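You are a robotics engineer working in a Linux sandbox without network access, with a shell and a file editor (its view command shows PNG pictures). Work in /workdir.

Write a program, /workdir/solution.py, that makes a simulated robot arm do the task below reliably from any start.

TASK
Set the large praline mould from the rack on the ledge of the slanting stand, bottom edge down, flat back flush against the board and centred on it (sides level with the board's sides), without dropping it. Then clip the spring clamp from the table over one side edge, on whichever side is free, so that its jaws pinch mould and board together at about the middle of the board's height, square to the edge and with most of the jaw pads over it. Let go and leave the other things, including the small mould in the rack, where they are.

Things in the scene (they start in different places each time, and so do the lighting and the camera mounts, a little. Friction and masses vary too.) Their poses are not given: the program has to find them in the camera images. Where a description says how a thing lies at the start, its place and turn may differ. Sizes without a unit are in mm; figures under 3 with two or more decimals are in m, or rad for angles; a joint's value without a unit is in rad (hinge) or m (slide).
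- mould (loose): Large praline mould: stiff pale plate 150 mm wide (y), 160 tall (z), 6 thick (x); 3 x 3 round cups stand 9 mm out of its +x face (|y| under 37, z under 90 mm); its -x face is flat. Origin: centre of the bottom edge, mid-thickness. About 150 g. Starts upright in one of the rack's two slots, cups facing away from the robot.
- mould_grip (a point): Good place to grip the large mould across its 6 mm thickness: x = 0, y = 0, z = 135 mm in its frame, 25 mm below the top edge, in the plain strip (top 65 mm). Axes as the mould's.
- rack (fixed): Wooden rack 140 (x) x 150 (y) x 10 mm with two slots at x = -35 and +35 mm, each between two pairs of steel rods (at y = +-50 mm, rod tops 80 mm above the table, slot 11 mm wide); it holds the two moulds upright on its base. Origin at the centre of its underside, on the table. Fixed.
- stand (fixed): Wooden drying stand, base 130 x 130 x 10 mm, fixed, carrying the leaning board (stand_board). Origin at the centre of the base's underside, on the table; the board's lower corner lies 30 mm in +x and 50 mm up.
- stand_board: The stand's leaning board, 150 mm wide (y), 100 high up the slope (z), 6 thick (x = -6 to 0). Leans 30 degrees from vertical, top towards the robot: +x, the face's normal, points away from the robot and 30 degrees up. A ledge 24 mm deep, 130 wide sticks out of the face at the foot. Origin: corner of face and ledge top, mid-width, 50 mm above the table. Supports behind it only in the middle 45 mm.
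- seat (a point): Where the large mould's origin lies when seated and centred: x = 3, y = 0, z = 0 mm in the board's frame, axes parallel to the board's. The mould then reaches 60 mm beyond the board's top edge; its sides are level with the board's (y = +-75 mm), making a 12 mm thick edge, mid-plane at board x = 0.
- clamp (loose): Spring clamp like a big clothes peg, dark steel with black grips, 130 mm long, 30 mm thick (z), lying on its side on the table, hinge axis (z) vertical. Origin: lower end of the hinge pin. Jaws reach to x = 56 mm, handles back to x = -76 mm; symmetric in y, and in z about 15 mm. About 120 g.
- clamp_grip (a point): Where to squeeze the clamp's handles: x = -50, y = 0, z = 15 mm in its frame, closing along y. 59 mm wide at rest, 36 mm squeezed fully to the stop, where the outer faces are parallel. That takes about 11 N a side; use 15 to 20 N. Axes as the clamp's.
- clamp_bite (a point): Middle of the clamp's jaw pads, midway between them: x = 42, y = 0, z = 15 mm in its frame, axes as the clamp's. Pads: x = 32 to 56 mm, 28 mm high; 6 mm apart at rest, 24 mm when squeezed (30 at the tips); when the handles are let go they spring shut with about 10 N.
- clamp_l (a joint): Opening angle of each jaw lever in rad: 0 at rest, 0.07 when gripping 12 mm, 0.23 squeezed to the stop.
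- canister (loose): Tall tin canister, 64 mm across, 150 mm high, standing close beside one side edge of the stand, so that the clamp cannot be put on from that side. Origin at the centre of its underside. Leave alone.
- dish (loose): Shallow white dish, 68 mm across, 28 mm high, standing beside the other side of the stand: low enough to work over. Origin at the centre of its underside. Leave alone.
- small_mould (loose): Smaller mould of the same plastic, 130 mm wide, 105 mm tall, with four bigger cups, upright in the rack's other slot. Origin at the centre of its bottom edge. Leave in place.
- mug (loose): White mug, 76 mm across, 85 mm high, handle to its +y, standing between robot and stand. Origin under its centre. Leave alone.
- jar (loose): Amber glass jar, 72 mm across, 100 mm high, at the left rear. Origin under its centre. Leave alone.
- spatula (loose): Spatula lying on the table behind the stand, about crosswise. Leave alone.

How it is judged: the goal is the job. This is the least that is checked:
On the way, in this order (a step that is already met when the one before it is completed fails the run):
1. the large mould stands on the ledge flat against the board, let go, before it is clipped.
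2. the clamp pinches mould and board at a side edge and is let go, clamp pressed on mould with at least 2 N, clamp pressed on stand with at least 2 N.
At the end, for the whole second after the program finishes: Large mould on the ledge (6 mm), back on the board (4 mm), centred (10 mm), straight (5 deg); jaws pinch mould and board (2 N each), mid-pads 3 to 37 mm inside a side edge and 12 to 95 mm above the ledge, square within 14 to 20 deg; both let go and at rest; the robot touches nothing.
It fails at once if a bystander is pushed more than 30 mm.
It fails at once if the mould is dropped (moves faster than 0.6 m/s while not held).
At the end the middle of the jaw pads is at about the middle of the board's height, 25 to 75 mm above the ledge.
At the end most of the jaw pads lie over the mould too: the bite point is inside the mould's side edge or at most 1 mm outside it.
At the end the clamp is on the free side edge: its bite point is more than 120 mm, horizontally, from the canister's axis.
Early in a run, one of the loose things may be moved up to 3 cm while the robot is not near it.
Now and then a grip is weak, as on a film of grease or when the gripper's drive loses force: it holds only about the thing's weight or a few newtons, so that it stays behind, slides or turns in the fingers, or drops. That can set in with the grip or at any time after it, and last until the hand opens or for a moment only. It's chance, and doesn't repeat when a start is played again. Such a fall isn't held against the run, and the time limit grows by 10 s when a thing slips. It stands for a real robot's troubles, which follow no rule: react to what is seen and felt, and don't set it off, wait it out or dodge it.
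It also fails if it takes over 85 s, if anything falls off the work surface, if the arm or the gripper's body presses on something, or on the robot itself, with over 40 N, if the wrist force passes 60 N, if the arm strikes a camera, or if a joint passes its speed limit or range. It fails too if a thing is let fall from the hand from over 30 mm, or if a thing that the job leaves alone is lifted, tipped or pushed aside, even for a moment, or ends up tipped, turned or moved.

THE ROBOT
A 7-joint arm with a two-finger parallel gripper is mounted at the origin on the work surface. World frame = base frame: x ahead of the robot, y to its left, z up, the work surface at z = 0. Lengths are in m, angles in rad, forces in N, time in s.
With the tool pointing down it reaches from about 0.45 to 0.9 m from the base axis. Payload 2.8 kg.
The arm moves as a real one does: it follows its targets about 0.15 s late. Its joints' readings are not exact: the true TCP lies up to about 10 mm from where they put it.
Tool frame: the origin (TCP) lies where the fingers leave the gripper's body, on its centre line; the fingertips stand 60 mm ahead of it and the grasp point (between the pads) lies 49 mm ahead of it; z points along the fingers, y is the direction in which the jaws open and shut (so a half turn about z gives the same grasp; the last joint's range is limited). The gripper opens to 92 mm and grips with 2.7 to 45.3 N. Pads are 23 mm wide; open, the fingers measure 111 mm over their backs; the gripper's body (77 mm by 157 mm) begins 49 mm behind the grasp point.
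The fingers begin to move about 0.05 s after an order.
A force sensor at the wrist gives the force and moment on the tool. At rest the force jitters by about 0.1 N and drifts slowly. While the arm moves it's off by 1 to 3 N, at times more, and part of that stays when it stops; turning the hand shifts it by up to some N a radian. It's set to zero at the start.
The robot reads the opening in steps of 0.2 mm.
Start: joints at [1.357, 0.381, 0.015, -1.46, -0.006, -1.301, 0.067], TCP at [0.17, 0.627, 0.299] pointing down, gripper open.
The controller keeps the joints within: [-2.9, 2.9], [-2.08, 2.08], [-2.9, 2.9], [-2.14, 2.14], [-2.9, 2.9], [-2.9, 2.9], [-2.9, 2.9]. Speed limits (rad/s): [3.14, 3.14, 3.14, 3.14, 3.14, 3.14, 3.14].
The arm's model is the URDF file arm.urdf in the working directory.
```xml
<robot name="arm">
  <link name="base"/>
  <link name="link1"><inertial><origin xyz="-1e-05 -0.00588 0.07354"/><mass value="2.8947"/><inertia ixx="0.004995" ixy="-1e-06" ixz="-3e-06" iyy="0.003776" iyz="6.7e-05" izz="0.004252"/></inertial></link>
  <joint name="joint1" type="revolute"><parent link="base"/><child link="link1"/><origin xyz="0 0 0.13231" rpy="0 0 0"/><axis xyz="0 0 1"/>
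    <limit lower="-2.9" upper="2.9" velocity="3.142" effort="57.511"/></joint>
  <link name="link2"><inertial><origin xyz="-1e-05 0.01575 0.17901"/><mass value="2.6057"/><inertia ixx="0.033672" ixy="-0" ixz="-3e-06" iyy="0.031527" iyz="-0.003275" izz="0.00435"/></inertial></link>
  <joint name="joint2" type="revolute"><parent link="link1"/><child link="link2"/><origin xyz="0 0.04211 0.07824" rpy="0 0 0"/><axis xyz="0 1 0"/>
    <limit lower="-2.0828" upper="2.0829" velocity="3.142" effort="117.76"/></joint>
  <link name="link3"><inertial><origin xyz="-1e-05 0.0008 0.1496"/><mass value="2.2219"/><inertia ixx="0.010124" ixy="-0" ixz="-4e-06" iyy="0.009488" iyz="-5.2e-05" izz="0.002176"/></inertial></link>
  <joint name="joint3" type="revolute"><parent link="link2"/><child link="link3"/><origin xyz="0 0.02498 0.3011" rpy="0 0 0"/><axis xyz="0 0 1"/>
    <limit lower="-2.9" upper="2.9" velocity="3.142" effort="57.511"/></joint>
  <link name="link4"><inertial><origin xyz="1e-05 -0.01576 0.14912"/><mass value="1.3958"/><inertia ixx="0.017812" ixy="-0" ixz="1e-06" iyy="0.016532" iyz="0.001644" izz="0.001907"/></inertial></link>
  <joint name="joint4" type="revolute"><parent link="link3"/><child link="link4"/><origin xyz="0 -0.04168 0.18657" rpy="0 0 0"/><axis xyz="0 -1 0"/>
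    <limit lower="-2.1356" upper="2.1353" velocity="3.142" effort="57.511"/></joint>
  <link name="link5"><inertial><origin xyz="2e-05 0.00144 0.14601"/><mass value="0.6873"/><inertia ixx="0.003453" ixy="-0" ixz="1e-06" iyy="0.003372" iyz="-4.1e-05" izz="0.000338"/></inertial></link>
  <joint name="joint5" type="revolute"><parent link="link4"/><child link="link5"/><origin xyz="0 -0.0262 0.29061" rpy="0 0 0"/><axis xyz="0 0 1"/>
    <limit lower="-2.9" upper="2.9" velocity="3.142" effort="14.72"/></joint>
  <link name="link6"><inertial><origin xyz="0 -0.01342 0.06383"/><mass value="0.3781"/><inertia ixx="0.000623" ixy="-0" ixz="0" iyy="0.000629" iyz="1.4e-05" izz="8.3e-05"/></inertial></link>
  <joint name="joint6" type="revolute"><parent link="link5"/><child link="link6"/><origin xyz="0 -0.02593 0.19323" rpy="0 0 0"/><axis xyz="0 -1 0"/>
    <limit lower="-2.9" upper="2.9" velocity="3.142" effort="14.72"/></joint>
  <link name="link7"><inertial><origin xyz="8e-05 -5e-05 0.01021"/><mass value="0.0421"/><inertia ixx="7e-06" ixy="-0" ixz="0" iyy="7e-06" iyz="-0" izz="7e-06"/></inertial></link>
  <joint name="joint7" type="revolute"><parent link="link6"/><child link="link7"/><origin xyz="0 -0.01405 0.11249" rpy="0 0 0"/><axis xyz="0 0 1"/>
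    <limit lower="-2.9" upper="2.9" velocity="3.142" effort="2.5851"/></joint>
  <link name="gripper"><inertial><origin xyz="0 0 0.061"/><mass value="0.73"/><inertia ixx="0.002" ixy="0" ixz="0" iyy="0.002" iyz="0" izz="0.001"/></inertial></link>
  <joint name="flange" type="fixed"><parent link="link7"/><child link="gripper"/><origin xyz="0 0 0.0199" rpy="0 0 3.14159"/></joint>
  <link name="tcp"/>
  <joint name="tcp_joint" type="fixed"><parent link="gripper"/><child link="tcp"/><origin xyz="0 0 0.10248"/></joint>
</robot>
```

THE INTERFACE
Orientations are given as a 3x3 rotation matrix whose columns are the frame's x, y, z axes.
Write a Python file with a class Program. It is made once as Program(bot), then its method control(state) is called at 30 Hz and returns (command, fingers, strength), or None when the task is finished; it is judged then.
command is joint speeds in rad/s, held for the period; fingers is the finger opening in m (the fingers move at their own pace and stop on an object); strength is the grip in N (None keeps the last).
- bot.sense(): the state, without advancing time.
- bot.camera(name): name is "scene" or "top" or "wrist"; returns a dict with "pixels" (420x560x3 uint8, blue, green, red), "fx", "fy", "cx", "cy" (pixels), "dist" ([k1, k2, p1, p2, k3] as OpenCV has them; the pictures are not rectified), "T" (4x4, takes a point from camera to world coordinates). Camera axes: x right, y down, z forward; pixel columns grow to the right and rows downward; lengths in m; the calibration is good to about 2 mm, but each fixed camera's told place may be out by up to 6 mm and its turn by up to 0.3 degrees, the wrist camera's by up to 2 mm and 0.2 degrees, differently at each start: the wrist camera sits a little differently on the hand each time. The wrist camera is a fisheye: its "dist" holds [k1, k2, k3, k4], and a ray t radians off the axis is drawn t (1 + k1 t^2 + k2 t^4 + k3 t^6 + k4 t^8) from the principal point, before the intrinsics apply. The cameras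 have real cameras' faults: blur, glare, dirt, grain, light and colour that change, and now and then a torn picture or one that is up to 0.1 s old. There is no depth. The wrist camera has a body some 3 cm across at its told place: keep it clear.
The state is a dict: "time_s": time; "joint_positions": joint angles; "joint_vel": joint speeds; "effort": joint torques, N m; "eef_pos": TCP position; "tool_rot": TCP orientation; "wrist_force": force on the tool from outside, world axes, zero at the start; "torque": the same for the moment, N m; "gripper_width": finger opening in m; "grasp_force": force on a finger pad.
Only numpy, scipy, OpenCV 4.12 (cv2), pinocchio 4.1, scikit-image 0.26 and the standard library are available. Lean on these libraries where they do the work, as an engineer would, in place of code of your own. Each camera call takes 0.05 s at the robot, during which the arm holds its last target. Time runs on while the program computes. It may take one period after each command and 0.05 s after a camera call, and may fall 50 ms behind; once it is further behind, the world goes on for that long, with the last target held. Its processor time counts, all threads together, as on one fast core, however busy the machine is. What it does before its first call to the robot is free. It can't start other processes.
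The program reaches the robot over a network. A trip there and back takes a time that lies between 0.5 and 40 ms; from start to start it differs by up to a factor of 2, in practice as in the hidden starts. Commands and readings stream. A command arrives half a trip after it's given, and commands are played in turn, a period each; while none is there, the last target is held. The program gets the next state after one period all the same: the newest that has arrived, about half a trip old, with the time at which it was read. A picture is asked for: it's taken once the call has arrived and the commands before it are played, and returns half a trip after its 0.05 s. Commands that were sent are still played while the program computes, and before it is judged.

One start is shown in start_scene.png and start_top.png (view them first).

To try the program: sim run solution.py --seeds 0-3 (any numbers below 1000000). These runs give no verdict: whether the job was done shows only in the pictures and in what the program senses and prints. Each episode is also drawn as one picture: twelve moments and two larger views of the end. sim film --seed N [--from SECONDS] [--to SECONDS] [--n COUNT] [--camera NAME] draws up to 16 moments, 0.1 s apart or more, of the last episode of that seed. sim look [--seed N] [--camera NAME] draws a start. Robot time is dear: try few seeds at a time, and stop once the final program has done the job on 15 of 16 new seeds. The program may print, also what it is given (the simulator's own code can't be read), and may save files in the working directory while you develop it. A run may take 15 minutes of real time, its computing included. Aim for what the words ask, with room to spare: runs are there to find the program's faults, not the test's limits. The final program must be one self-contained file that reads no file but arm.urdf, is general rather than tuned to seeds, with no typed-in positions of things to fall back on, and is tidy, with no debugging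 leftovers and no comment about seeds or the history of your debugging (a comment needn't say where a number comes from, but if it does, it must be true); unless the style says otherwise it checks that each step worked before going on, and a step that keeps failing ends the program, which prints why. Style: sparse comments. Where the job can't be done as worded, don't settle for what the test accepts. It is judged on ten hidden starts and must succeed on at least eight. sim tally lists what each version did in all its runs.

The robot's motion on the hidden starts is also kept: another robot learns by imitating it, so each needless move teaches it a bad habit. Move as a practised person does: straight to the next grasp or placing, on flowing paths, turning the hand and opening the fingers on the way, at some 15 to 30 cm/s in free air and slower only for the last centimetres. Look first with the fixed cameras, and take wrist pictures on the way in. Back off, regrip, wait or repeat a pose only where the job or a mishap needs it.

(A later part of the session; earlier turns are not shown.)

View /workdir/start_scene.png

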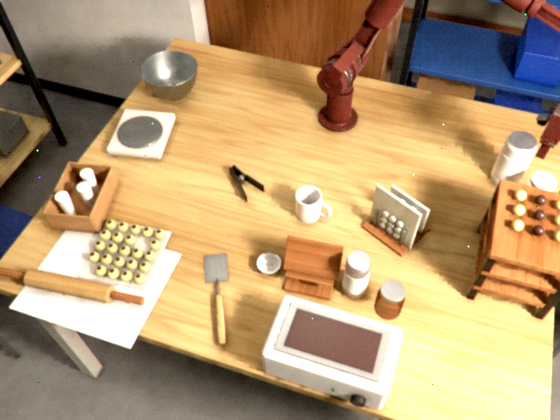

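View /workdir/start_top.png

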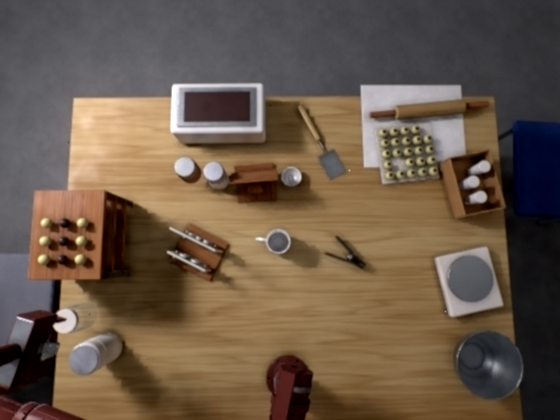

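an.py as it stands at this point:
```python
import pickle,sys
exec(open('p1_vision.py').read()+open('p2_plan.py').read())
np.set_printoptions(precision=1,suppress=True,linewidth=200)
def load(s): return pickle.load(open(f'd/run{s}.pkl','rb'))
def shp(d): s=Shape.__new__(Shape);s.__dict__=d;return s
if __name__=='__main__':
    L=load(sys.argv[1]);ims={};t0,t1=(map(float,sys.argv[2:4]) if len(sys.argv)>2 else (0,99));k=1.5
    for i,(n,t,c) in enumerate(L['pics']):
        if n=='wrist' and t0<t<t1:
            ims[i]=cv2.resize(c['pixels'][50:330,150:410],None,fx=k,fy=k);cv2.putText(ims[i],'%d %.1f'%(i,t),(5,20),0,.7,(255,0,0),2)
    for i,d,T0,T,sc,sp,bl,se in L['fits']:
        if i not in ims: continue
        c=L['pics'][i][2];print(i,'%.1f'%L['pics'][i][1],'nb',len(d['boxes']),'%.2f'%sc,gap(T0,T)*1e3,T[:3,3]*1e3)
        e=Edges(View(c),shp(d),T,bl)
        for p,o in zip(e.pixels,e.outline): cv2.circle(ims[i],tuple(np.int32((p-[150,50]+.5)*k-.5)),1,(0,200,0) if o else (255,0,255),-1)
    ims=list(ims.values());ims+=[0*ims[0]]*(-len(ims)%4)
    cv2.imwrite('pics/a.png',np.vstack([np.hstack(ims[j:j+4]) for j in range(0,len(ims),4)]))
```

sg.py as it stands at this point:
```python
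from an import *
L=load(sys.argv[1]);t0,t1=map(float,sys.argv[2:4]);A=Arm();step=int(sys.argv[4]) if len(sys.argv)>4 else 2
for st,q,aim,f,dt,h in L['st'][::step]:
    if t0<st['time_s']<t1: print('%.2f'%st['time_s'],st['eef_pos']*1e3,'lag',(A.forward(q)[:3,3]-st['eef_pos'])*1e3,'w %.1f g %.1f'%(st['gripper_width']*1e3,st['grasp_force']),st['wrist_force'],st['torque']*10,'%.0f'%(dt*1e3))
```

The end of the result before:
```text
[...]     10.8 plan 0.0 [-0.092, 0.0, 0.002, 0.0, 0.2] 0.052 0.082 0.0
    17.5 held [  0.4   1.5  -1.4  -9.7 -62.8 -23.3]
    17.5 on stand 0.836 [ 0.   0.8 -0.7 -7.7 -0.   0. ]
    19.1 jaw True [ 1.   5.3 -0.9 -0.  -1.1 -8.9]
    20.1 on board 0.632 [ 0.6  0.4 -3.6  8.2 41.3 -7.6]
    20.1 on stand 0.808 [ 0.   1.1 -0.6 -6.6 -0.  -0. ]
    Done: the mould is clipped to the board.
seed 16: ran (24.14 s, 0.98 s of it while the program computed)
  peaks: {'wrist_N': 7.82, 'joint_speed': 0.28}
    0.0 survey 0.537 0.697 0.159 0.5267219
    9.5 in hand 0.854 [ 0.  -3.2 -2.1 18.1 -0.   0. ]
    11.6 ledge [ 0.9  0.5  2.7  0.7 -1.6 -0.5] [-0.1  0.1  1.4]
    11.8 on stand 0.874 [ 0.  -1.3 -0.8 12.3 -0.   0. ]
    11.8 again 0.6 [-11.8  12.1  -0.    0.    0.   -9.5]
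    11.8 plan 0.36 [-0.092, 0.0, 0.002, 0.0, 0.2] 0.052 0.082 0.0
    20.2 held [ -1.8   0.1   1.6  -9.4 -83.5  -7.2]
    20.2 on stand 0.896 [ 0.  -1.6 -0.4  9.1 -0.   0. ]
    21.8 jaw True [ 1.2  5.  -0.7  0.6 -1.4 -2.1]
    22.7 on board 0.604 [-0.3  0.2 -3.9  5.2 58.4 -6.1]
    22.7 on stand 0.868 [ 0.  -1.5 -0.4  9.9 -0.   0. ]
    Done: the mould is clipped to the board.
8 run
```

```bash
cd /workdir; sim tally | tail -8; ls -t pics | head -9; python3 -c "
from an import *
L=load(16);sc=[c for n,t,c in L['pics'] if n=='scene'];tp=[c for n,t,c in L['pics'] if n=='top'];S=L['stand'];ims=[]
pl=Plan([View(tp[1]),View(sc[1])],*TABLE);S=find_stand(pl)[1]
x, y = np.moveaxis((pl.xy - S[:2, 3]) @ S[:2, :2], 2, 0)
for sd in(-1,1):
  for n in('canister','dish'): print(sd,n,find_round(pl,n,np.hypot(x,y-sd*.13)<.05)[0])
for c in (tp[1],sc[1],sc[-1]):
    v=View(c);u=v.project(S[:3,3]+[0,0,.08]).astype(int)-[90,60]
    ims.append(cv2.resize(c['pixels'][u[1]:u[1]+120,u[0]:u[0]+180],None,fx=3,fy=3,interpolation=cv2.INTER_CUBIC))
cv2.imwrite('pics/b.png',np.hstack(ims))
"; cp pics/$(ls -t pics | grep '_11.png' | head -1) pics/c.png
```

View /workdir/pics/b.png

View /workdir/pics/c.png

```text
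version 3, ex1.py: 2 runs, on seeds 0; peak wrist force 1 N, highest fall 0 mm, largest shift of a thing to be left alone 0 mm
version 4, dev.py: 2 runs, on seeds 1; peak wrist force 10 N, highest fall 0 mm, largest shift of a thing to be left alone 0 mm
version 5, dev.py: 4 runs, on seeds 2-5; peak wrist force 43 N, highest fall 5 mm, largest shift of a thing to be left alone 10 mm
version 6, dev.py: 4 runs, on seeds 2-3,5,7; peak wrist force 18 N, highest fall 4 mm, largest shift of a thing to be left alone 0 mm
version 7, dev.py: 1 runs, on seeds 7; peak wrist force 11 N, highest fall 0 mm, largest shift of a thing to be left alone 0 mm
version 8, dev.py: 4 runs, on seeds 2-3,5,8; peak wrist force 13 N, highest fall 8 mm, largest shift of a thing to be left alone 0 mm
version 9, dev.py: 8 runs, on seeds 9-16; peak wrist force 18 N, highest fall 0 mm, largest shift of a thing to be left alone 4 mm
The program as it stands hasn't run.
film_69_16.png
film_69_15.png
film_69_14.png
film_69_13.png
film_69_12.png
film_69_11.png
film_69_10.png
film_69_9.png
part_3_2.png
-1 canister 0.5245913863182068
-1 dish 0.7332295775413513
1 canister 0.6725170612335205
1 dish 0.7242990136146545
```

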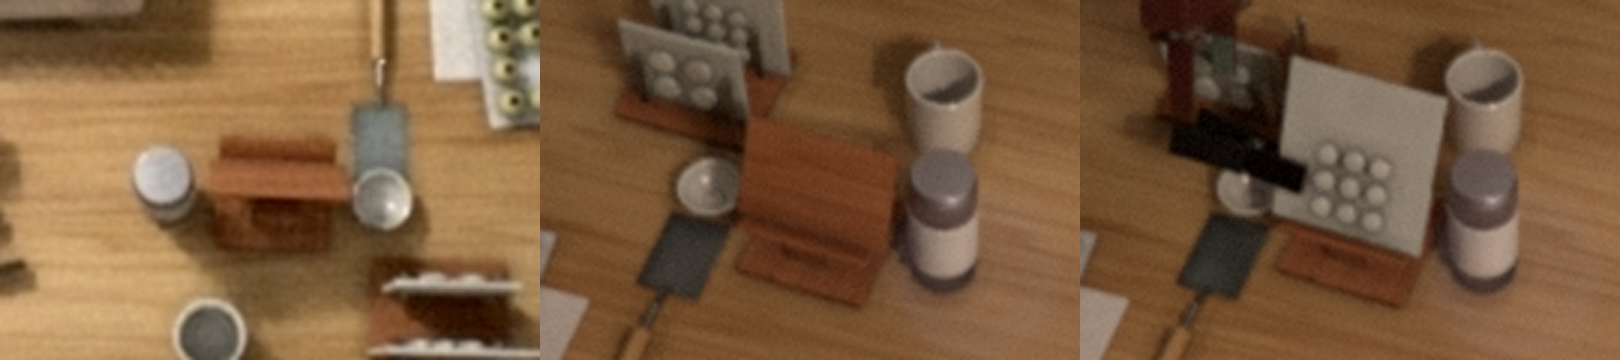

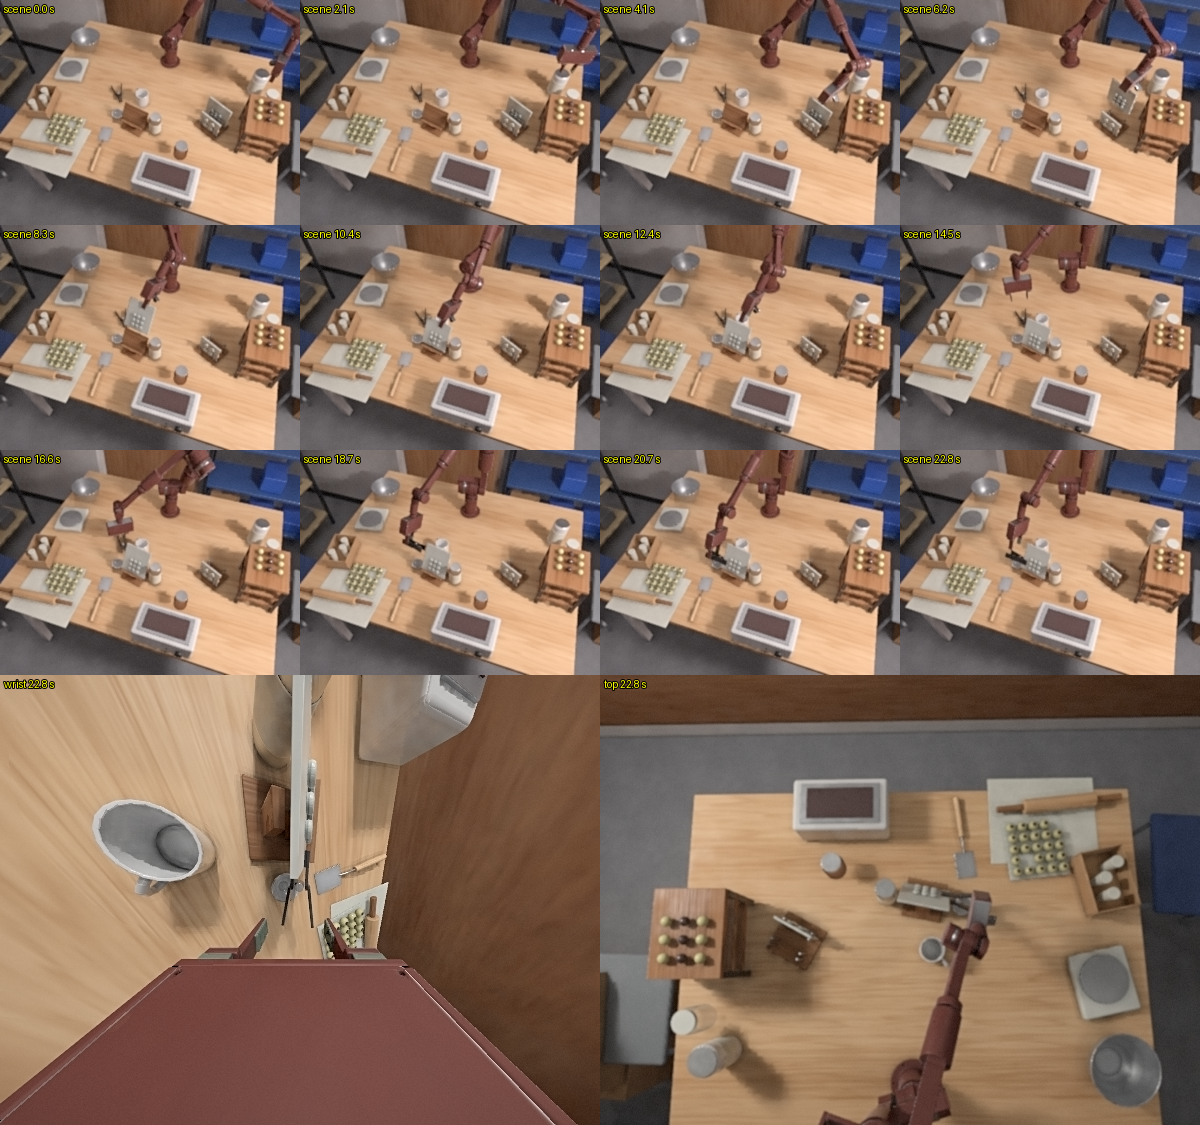

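```bash
cd /workdir; export OMP_NUM_THREADS=1; python3 -c "
from an import *
for s in range(9,17):
    L=load(s);F=np.array([x[0]['wrist_force'] for x in L['st']]);t=np.array([x[0]['time_s'] for x in L['st']]);from scipy.ndimage import median_filter as mf
    d=norm(F-mf(F,(25,1)),axis=1);print(s,[(round(float(a),1),round(float(b),1)) for a,b in zip(t[d>2.6],d[d>2.6])][::2])
"; python3 sg.py 11 14.8 16.8 3; sim film --seed 11 --from 14.8 --to 17 --n 6 --camera wrist
cat > ts.py <<'E'
from an import *
out=[]
for i in range(42):
    d=pickle.load(open(f'd/s{i}.pkl','rb'));r=pickle.load(open('d/res0.pk','rb'))[i];S=r['stand']
    pl=Plan([View(d['top']),View(d['scene'])],*TABLE);x, y = np.moveaxis((pl.xy - S[:2, 3]) @ S[:2, :2], 2, 0);sd=r['side']
    c=[pl.score([circle(.032,h)]) for h in(.15,.11,.07)];di=pl.score([circle(.034,.028)])
    f=lambda m,s,R:m[np.hypot(x,y-s*.122)<R].max()
    row=[]
    for R in(.05,.03):
        for m in(c[0],(c[0]+c[1]+c[2])/3,(2*c[0]+c[1]+c[2])/4):
            row+=[f(m,-sd,R)-f(m,sd,R),f(m,-sd,R)-f(m,sd,R)+.5*(f(di,sd,R)-f(di,-sd,R))]
    out.append(row)
np.set_printoptions(precision=2);print(np.sort(out,axis=0)[[0,1,2,20]])
E
python3 ts.py
```

```text
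9 [(7.3, 2.7), (12.4, 4.6), (16.5, 8.9), (16.6, 4.0), (16.6, 4.5), (16.7, 3.8), (16.8, 4.0), (16.8, 3.1)]
10 [(4.6, 3.2), (5.1, 2.6), (6.0, 2.6), (10.1, 5.7)]
11 [(2.8, 2.6), (11.2, 2.8), (11.2, 18.7), (12.3, 2.7), (16.2, 3.1), (16.3, 3.6), (16.4, 3.7), (16.4, 3.8), (16.5, 3.6)]
12 [(11.3, 12.7), (19.1, 3.8)]
13 [(6.9, 5.8), (9.4, 2.8), (12.7, 9.3), (17.3, 3.4), (17.4, 3.1), (17.4, 3.1), (17.5, 2.8), (20.1, 2.7)]
14 [(10.7, 6.5)]
15 [(5.2, 3.1), (10.6, 6.4), (15.1, 4.6), (15.1, 4.1), (15.2, 3.8), (15.3, 3.6), (15.3, 3.7), (15.4, 3.5), (15.9, 2.7), (16.0, 3.9), (16.1, 2.7)]
16 [(6.8, 2.9), (6.9, 3.5), (7.0, 3.6), (11.6, 3.9), (11.7, 8.4), (15.8, 2.7), (16.0, 5.4), (21.8, 3.0), (21.9, 3.1), (22.0, 2.6)]
14.88 [ 358.5 -217.9  171.3] lag [  3.7   4.7 -16.7] w 86.0 g 0.0 [-0.6  0.9  0.6] [ 0.1 -0.2  0.1] 0
14.97 [ 360.5 -216.   163.8] lag [  3.5   4.5 -20.5] w 86.0 g 0.0 [ 0.6 -0.3  0.8] [-0.1 -0.  -0. ] 0
15.13 [ 363.9 -212.4  148.1] lag [  0.7   1.4 -16.7] w 86.0 g 0.0 [-0.1  0.   0.5] [ 0.2 -0.3  0. ] 0
15.23 [ 365.4 -210.5  140.1] lag [ -0.6  -0.4 -20.8] w 86.0 g 0.0 [-0.6  0.1  0.6] [ 0.1 -0.2  0. ] 1
15.33 [ 365.8 -210.1  129.9] lag [ -1.   -0.9 -23.1] w 86.0 g 0.0 [-0.   0.3 -0.2] [-0.  -0.1 -0. ] 0
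15.43 [ 365.8 -210.   118.1] lag [ -1.1  -1.1 -23.7] w 86.0 g 0.0 [-0.6 -0.5  0.1] [-0.  -0.1  0. ] 0
15.53 [ 365.8 -210.   105.7] lag [ -1.1  -1.2 -21.9] w 86.0 g 0.0 [ 0.2 -0.2  0.1] [-0.  -0.2  0. ] 0
15.63 [ 365.7 -210.1   93.8] lag [ -1.   -1.2 -17.2] w 86.0 g 0.0 [0.9 0.3 0.7] [-0.  -0.1 -0. ] 0
15.73 [ 365.6 -210.1   84. ] lag [ -0.9  -1.2 -12. ] w 86.0 g 0.0 [ 0.3 -0.5  0.9] [-0.  -0.1  0. ] 0
15.83 [ 365.6 -210.    77.1] lag [-0.9 -1.3 -7.2] w 86.0 g 0.0 [-0.5 -0.4  0.5] [ 0.  -0.1 -0.1] 0
15.93 [ 365.2 -210.2   73.1] lag [-0.5 -1.1 -3.5] w 86.0 g 0.0 [-0.1  0.2  0. ] [ 0.1 -0.1  0. ] 0
16.03 [ 364.8 -211.2   71.2] lag [-0.1 -0.1 -1.7] w 75.7 g 0.0 [-0.1  0.4  0.4] [ 0.  -0.1  0. ] 0
16.13 [ 364.1 -212.5   70.7] lag [ 0.5  1.2 -1.1] w 52.2 g 10.9 [-1.2 -0.6  2.9] [-1.3  1.4  0.7] 0
16.23 [ 364.8 -214.1   70.7] lag [-0.1  2.8 -1.1] w 36.0 g 19.6 [-0.1 -2.1  5.6] [-3.7 -1.  -0. ] 0
16.33 [ 364.8 -214.1   70.7] lag [-0.1  2.8 -1. ] w 36.0 g 19.6 [-0.1 -1.6  6.6] [-3.  -0.7  0.1] 0
16.43 [ 364.8 -214.1   70.7] lag [-0.1  2.8  1.1] w 36.0 g 19.6 [-0.2 -1.7  6.6] [-2.9 -0.6  0. ] 0
16.53 [ 364.8 -214.1   70.7] lag [-0.1  2.8  6.8] w 36.0 g 19.6 [ 0.3 -2.7  5. ] [-4.6 -1.8  0.1] 0
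16.63 [ 363.9 -211.6   71.7] lag [ 0.8  0.2 16.7] w 36.0 g 19.6 [ 0.1  0.6 -1. ] [-0.2 -0.   0. ] 0
16.73 [ 362.3 -209.7   77.7] lag [ 2.4 -1.6 27.8] w 36.0 g 19.6 [-1.3  0.1 -1.7] [-0.2  0.6  0.1] 0
picture: /workdir/pics/part_4_11.png
[[0.15 0.16 0.06 0.14 0.08 0.17 0.15 0.16 0.06 0.13 0.08 0.18]
 [0.15 0.26 0.07 0.17 0.1  0.19 0.16 0.28 0.06 0.17 0.1  0.19]
 [0.16 0.27 0.08 0.19 0.1  0.21 0.18 0.28 0.08 0.19 0.11 0.22]
 [0.27 0.38 0.15 0.26 0.2  0.29 0.31 0.41 0.16 0.27 0.2  0.31]]
```

View /workdir/pics/part_4_11.png

```bash
cd /workdir; python3 - <<'E'
import subprocess,re,cv2,numpy as np
ims=[]
for s in range(9,17):
    o=subprocess.run(f'sim film --seed {s} --from 0 --to 60 --n 2 --camera top',shell=True,capture_output=True,text=True).stdout
    im=cv2.imread(re.search(r'/\S+png',o)[0]);w=im.shape[1]//2;a,b=im[:,:w].astype(int),im[:,w:2*w].astype(int)
    d=np.clip(128+2*(b-a),0,255).astype('u1')[130:340,130:470];d=cv2.resize(d,None,fx=1.5,fy=1.5);cv2.putText(d,str(s),(5,25),0,1,(0,255,0),2);ims.append(d)
ims+=[0*ims[0]]
cv2.imwrite('pics/b.png',np.vstack([np.hstack(ims[k:k+3]) for k in(0,3,6)]))
E
```

View /workdir/pics/b.png

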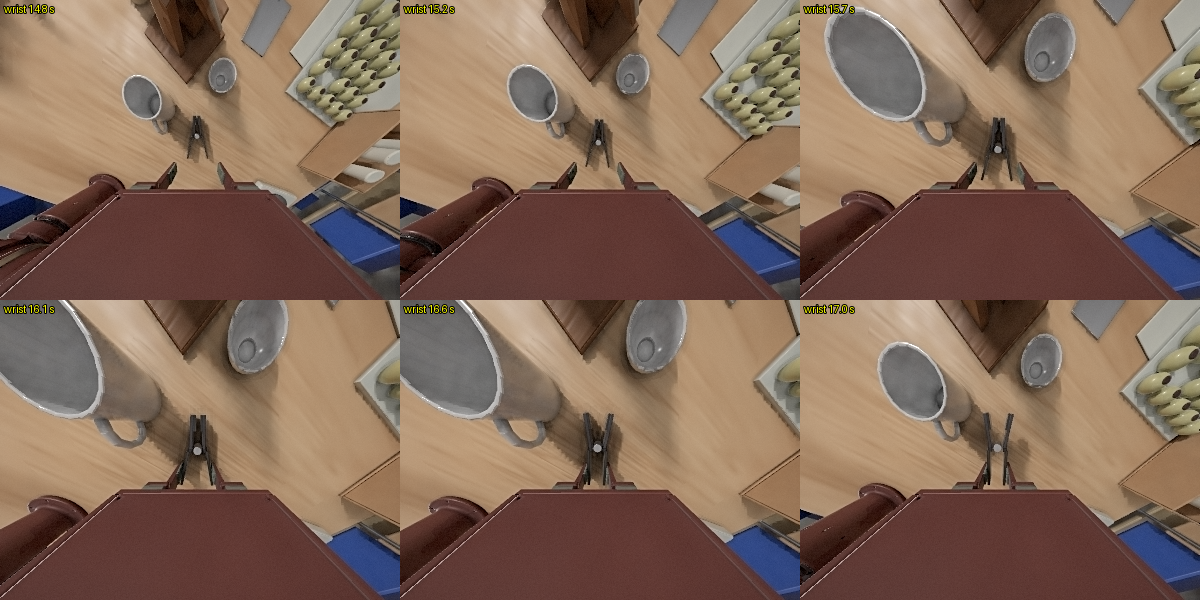

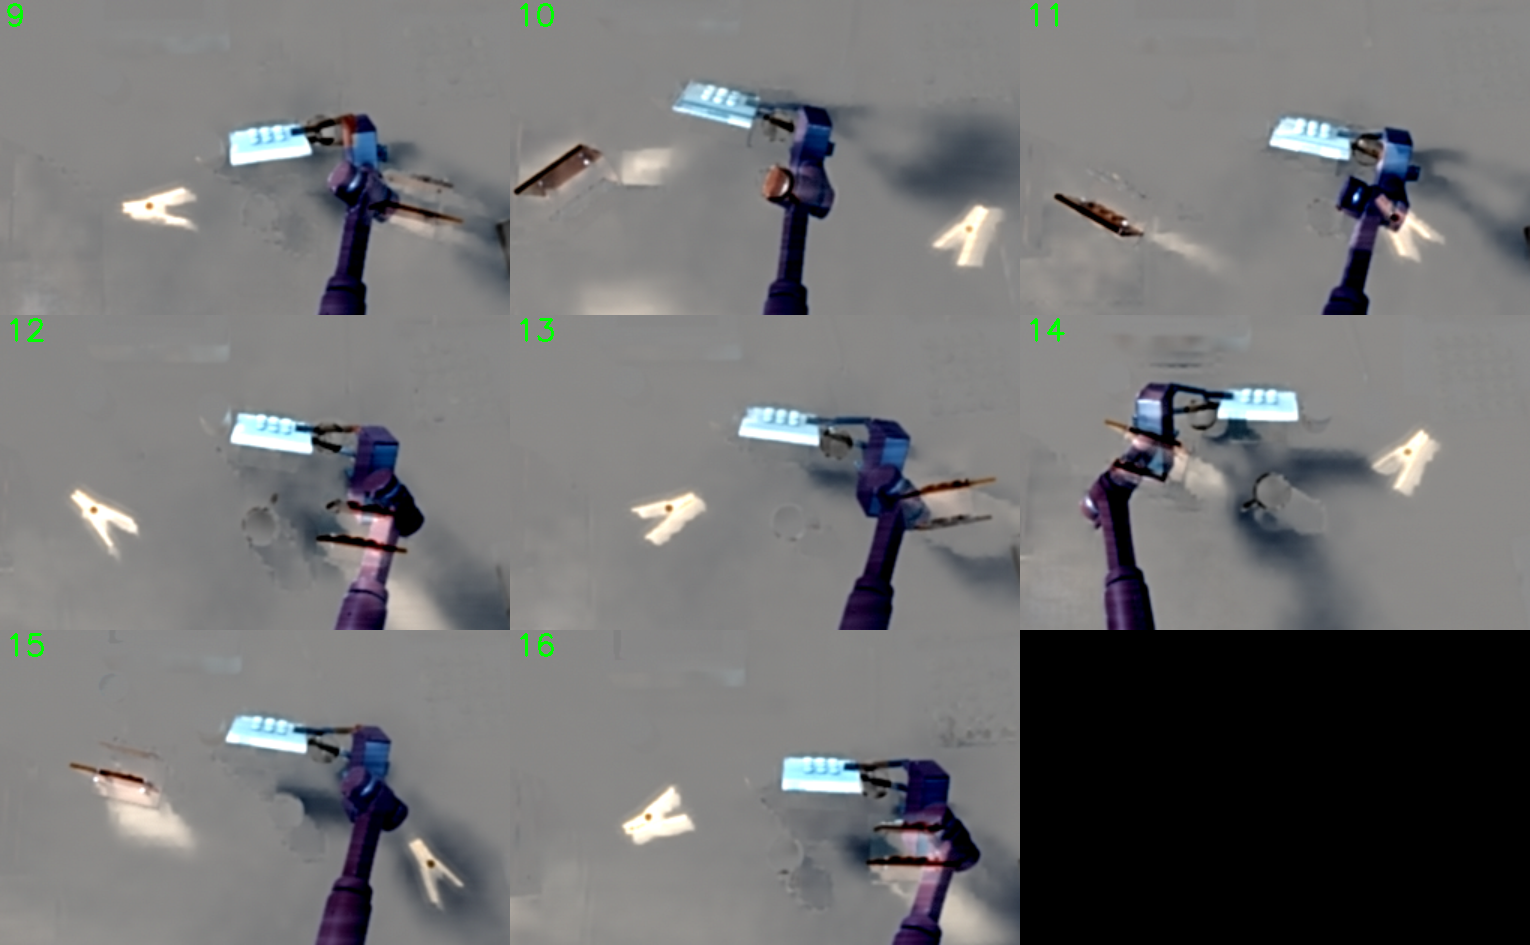

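```bash
cd /workdir; export OMP_NUM_THREADS=1; sim tally | head -3; python3 -c "
from an import *
R=pickle.load(open('d/res0.pk','rb'))
for s in range(9,17):
    L=load(s);r=R[s];o=[]
    for nm,O in [('small',Obstacles(moved(r['small'],SMALL_MOULD.boxes),{}))]+[(k,Obstacles([],{k:r[k]})) for k in ROUND]:
        c=[(O.swept(np.r_[BODY,skin(finger_boxes(st['gripper_width']))],[pose(st['eef_pos'],st['tool_rot'])]),st['time_s']) for st,*_ in L['st'][::3]]
        m=min(c)
        if m[0]<.04:o.append('%s %d@%.1f'%(nm,m[0]*1e3,m[1]))
    print(s,o)
"; python3 sg.py 9 16.2 16.9 2;python3 sg.py 13 6.7 7.1 1; python3 sg.py 11 10.9 11.4 1
```

```text
version 1, grab.py: 2 runs, on seeds 0-1; peak wrist force 0 N, highest fall 0 mm, largest shift of a thing to be left alone 0 mm
version 2, grab.py: 42 runs, on seeds 0-41; peak wrist force 0 N, highest fall 0 mm, largest shift of a thing to be left alone 0 mm
version 3, ex1.py: 2 runs, on seeds 0; peak wrist force 1 N, highest fall 0 mm, largest shift of a thing to be left alone 0 mm
9 ['small 15@21.7', 'canister 18@17.0']
10 ['mug 18@19.3', 'dish 38@19.5']
11 ['dish 38@20.6']
12 ['small 22@22.0']
13 ['dish 37@24.0']
14 ['small 36@19.9', 'dish 37@21.6']
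15 []
16 ['small 3@22.2', 'dish 39@22.1']
16.22 [455.3 208.4  75.2] lag [ 0.1 -0.4 -3. ] w 86.0 g 0.0 [-0.4 -0.  -0.4] [-0. -0. -0.] 0
16.28 [455.4 208.4  73.7] lag [ 0.1 -0.4 -1.4] w 81.8 g 0.0 [-0.3  0.1 -0.1] [-0.  -0.1 -0.1] 0
16.35 [455.4 208.4  72.9] lag [ 0.  -0.4 -0.7] w 68.1 g 0.0 [-0.4 -0.1 -0.2] [-0.  -0.1 -0.1] 0
16.42 [455.2 207.5  72.8] lag [ 0.2  0.5 -0.6] w 52.2 g 9.1 [-0.1 -0.2  1.4] [-1.3 -0.6 -0.1] 0
16.48 [455.2 206.   72.8] lag [ 0.3  2.  -0.6] w 35.3 g 18.7 [-5.1 -0.2  9.1] [ 0.   7.7 -1.3] 0
16.55 [455.5 206.1  72.8] lag [-0.1  1.9 -0.6] w 35.3 g 19.9 [-1.2 -1.9  5.2] [-1.8  2.3  0.6] 0
16.62 [455.5 206.1  72.8] lag [-0.1  1.9 -0.5] w 35.3 g 19.9 [-1.4 -1.7  5.7] [-2.   3.   0.6] 0
16.68 [455.5 206.1  72.9] lag [-0.1  1.9  0.5] w 35.3 g 19.9 [-1.4 -1.6  5. ] [-1.9  2.4  0.6] 0
16.75 [455.5 206.1  72.9] lag [-0.1  1.9  3. ] w 35.3 g 19.9 [-1.3 -1.7  5.2] [-1.9  2.6  0.5] 0
16.82 [455.5 206.1  72.9] lag [-0.1  1.9  7.3] w 35.3 g 19.9 [-0.7 -1.4  4.4] [-1.4  1.3  0.5] 0
16.88 [455.4 206.1  73.2] lag [ 0.   1.9 13.5] w 35.3 g 19.9 [ 0.  -0.6 -1.5] [-0.1 -0.2  0.1] 1
6.71 [ 482.7 -333.9  203.6] lag [-0.2 -0.3 -2.1] w 34.5 g 0.0 [ 0.  -0.1 -0.1] [0.1 0.1 0.1] 1
6.74 [ 482.8 -333.9  203. ] lag [-0.3 -0.3 -1.4] w 30.9 g 0.0 [-0.1 -0.1 -0.2] [0. 0. 0.] 0
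6.78 [ 482.8 -333.9  202.5] lag [-0.3 -0.3 -1. ] w 24.5 g 0.0 [ 0.2 -0.1 -0.2] [-0.1  0.1  0. ] 1
6.81 [ 482.8 -333.9  202.3] lag [-0.3 -0.3 -0.7] w 17.1 g 0.0 [ 0.1 -0.2  0.1] [-0.1  0.  -0.1] 0
6.84 [ 482.8 -333.9  202.1] lag [-0.3 -0.3 -0.5] w 9.6 g 0.6 [ 0.4 -0.2  0.1] [-0.1  0.8  0.1] 0
6.88 [ 482.6 -334.   202. ] lag [-0.1 -0.2 -0.4] w 5.9 g 35.0 [-4.7 -0.   3.6] [1.  2.3 0. ] 0
6.91 [ 482.8 -334.   202. ] lag [-0.3 -0.2 -0.4] w 5.9 g 35.0 [-1.1  1.5  2.2] [1.9 0.5 0. ] 1
6.94 [ 482.9 -334.   202. ] lag [-0.4 -0.2 -0.4] w 5.9 g 35.0 [-0.2 -0.2  0.6] [-0.7  0.5  0. ] 0
6.97 [ 482.9 -333.9  202. ] lag [-0.4 -0.3 -0.4] w 5.9 g 35.0 [-0.1 -0.4  1.1] [-0.5  0.9  0. ] 0
7.01 [ 482.9 -334.   202. ] lag [-0.4 -0.2 -0.3] w 5.9 g 35.0 [0.1 0.4 1.8] [1.  0.8 0.1] 0
7.04 [ 482.9 -334.   202. ] lag [-0.4 -0.2  0.1] w 5.9 g 35.0 [ 0.1 -0.2  1.2] [0.2 0.7 0. ] 0
7.08 [ 482.9 -334.   202. ] lag [-0.4 -0.2  0.7] w 5.9 g 35.0 [0.2 0.  1.5] [-0.   0.8  0. ] 0
10.93 [512.5   0.2 221.3] lag [ 1.5 -0.4 -2.3] w 5.9 g 35.0 [1.2 0.5 0.8] [-0.6 -0.1  1.2] 0
10.97 [512.8   0.2 220.8] lag [ 1.5 -0.4 -2.3] w 5.9 g 35.0 [1.3 0.5 1.2] [-0.6 -0.1  1.2] 0
11.00 [513.    0.2 220.4] lag [ 1.5 -0.4 -2.3] w 5.9 g 35.0 [1.1 0.6 1. ] [-0.6 -0.   1.2] 0
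11.03 [513.3   0.1 220. ] lag [ 1.5 -0.4 -2.3] w 5.9 g 35.0 [1.1 0.5 1.1] [-0.6 -0.   1.2] 1
11.07 [513.5   0.1 219.5] lag [ 1.5 -0.4 -2.3] w 5.9 g 35.0 [0.8 0.4 1.2] [-0.6  0.1  1.2] 0
11.10 [513.8   0.  219.1] lag [ 1.5 -0.4 -2.3] w 5.9 g 35.0 [0.8 0.5 0.7] [-0.6  0.2  1.2] 0
11.13 [514.   -0.  218.7] lag [ 1.5 -0.5 -2.3] w 5.9 g 35.0 [0.9 0.6 0.6] [-0.6  0.2  1.1] 0
11.17 [514.3   0.2 218.4] lag [ 1.4 -0.7 -2.5] w 5.9 g 35.0 [-0.8  1.4  3.1] [-2.1  1.9 -0.9] 0
11.20 [514.4   0.4 218.3] lag [-0.2  0.   0.4] w 5.9 g 35.0 [-7.8  1.4 11.3] [-5.9  4.3 -4.3] 0
11.23 [514.9   0.3 218.4] lag [-0.7  0.1  0.3] w 5.9 g 20.0 [-9.8  3.2 16.2] [-3.7  5.6 -3.3] 0
11.27 [515.4   0.4 218.5] lag [-1.3  0.   0.2] w 6.4 g 0.0 [ 0.8 -1.1  4.8] [-1.2  0.8  0. ] 0
11.30 [515.2   0.5 217.7] lag [-1.1 -0.1  1. ] w 10.0 g 0.0 [-0.8  1.  -1.5] [ 1.7  3.7 -0.3] 0
11.33 [515.5   0.4 218.1] lag [-1.4  0.1  0.6] w 16.4 g 0.0 [1.1 1.4 1.1] [1.4 1.5 0.3] 0
11.37 [515.2   0.3 217.8] lag [-1.   0.2  0.9] w 23.8 g 0.0 [-0.4  0.3 -0.4] [ 1.   2.9 -0.3] 0
```

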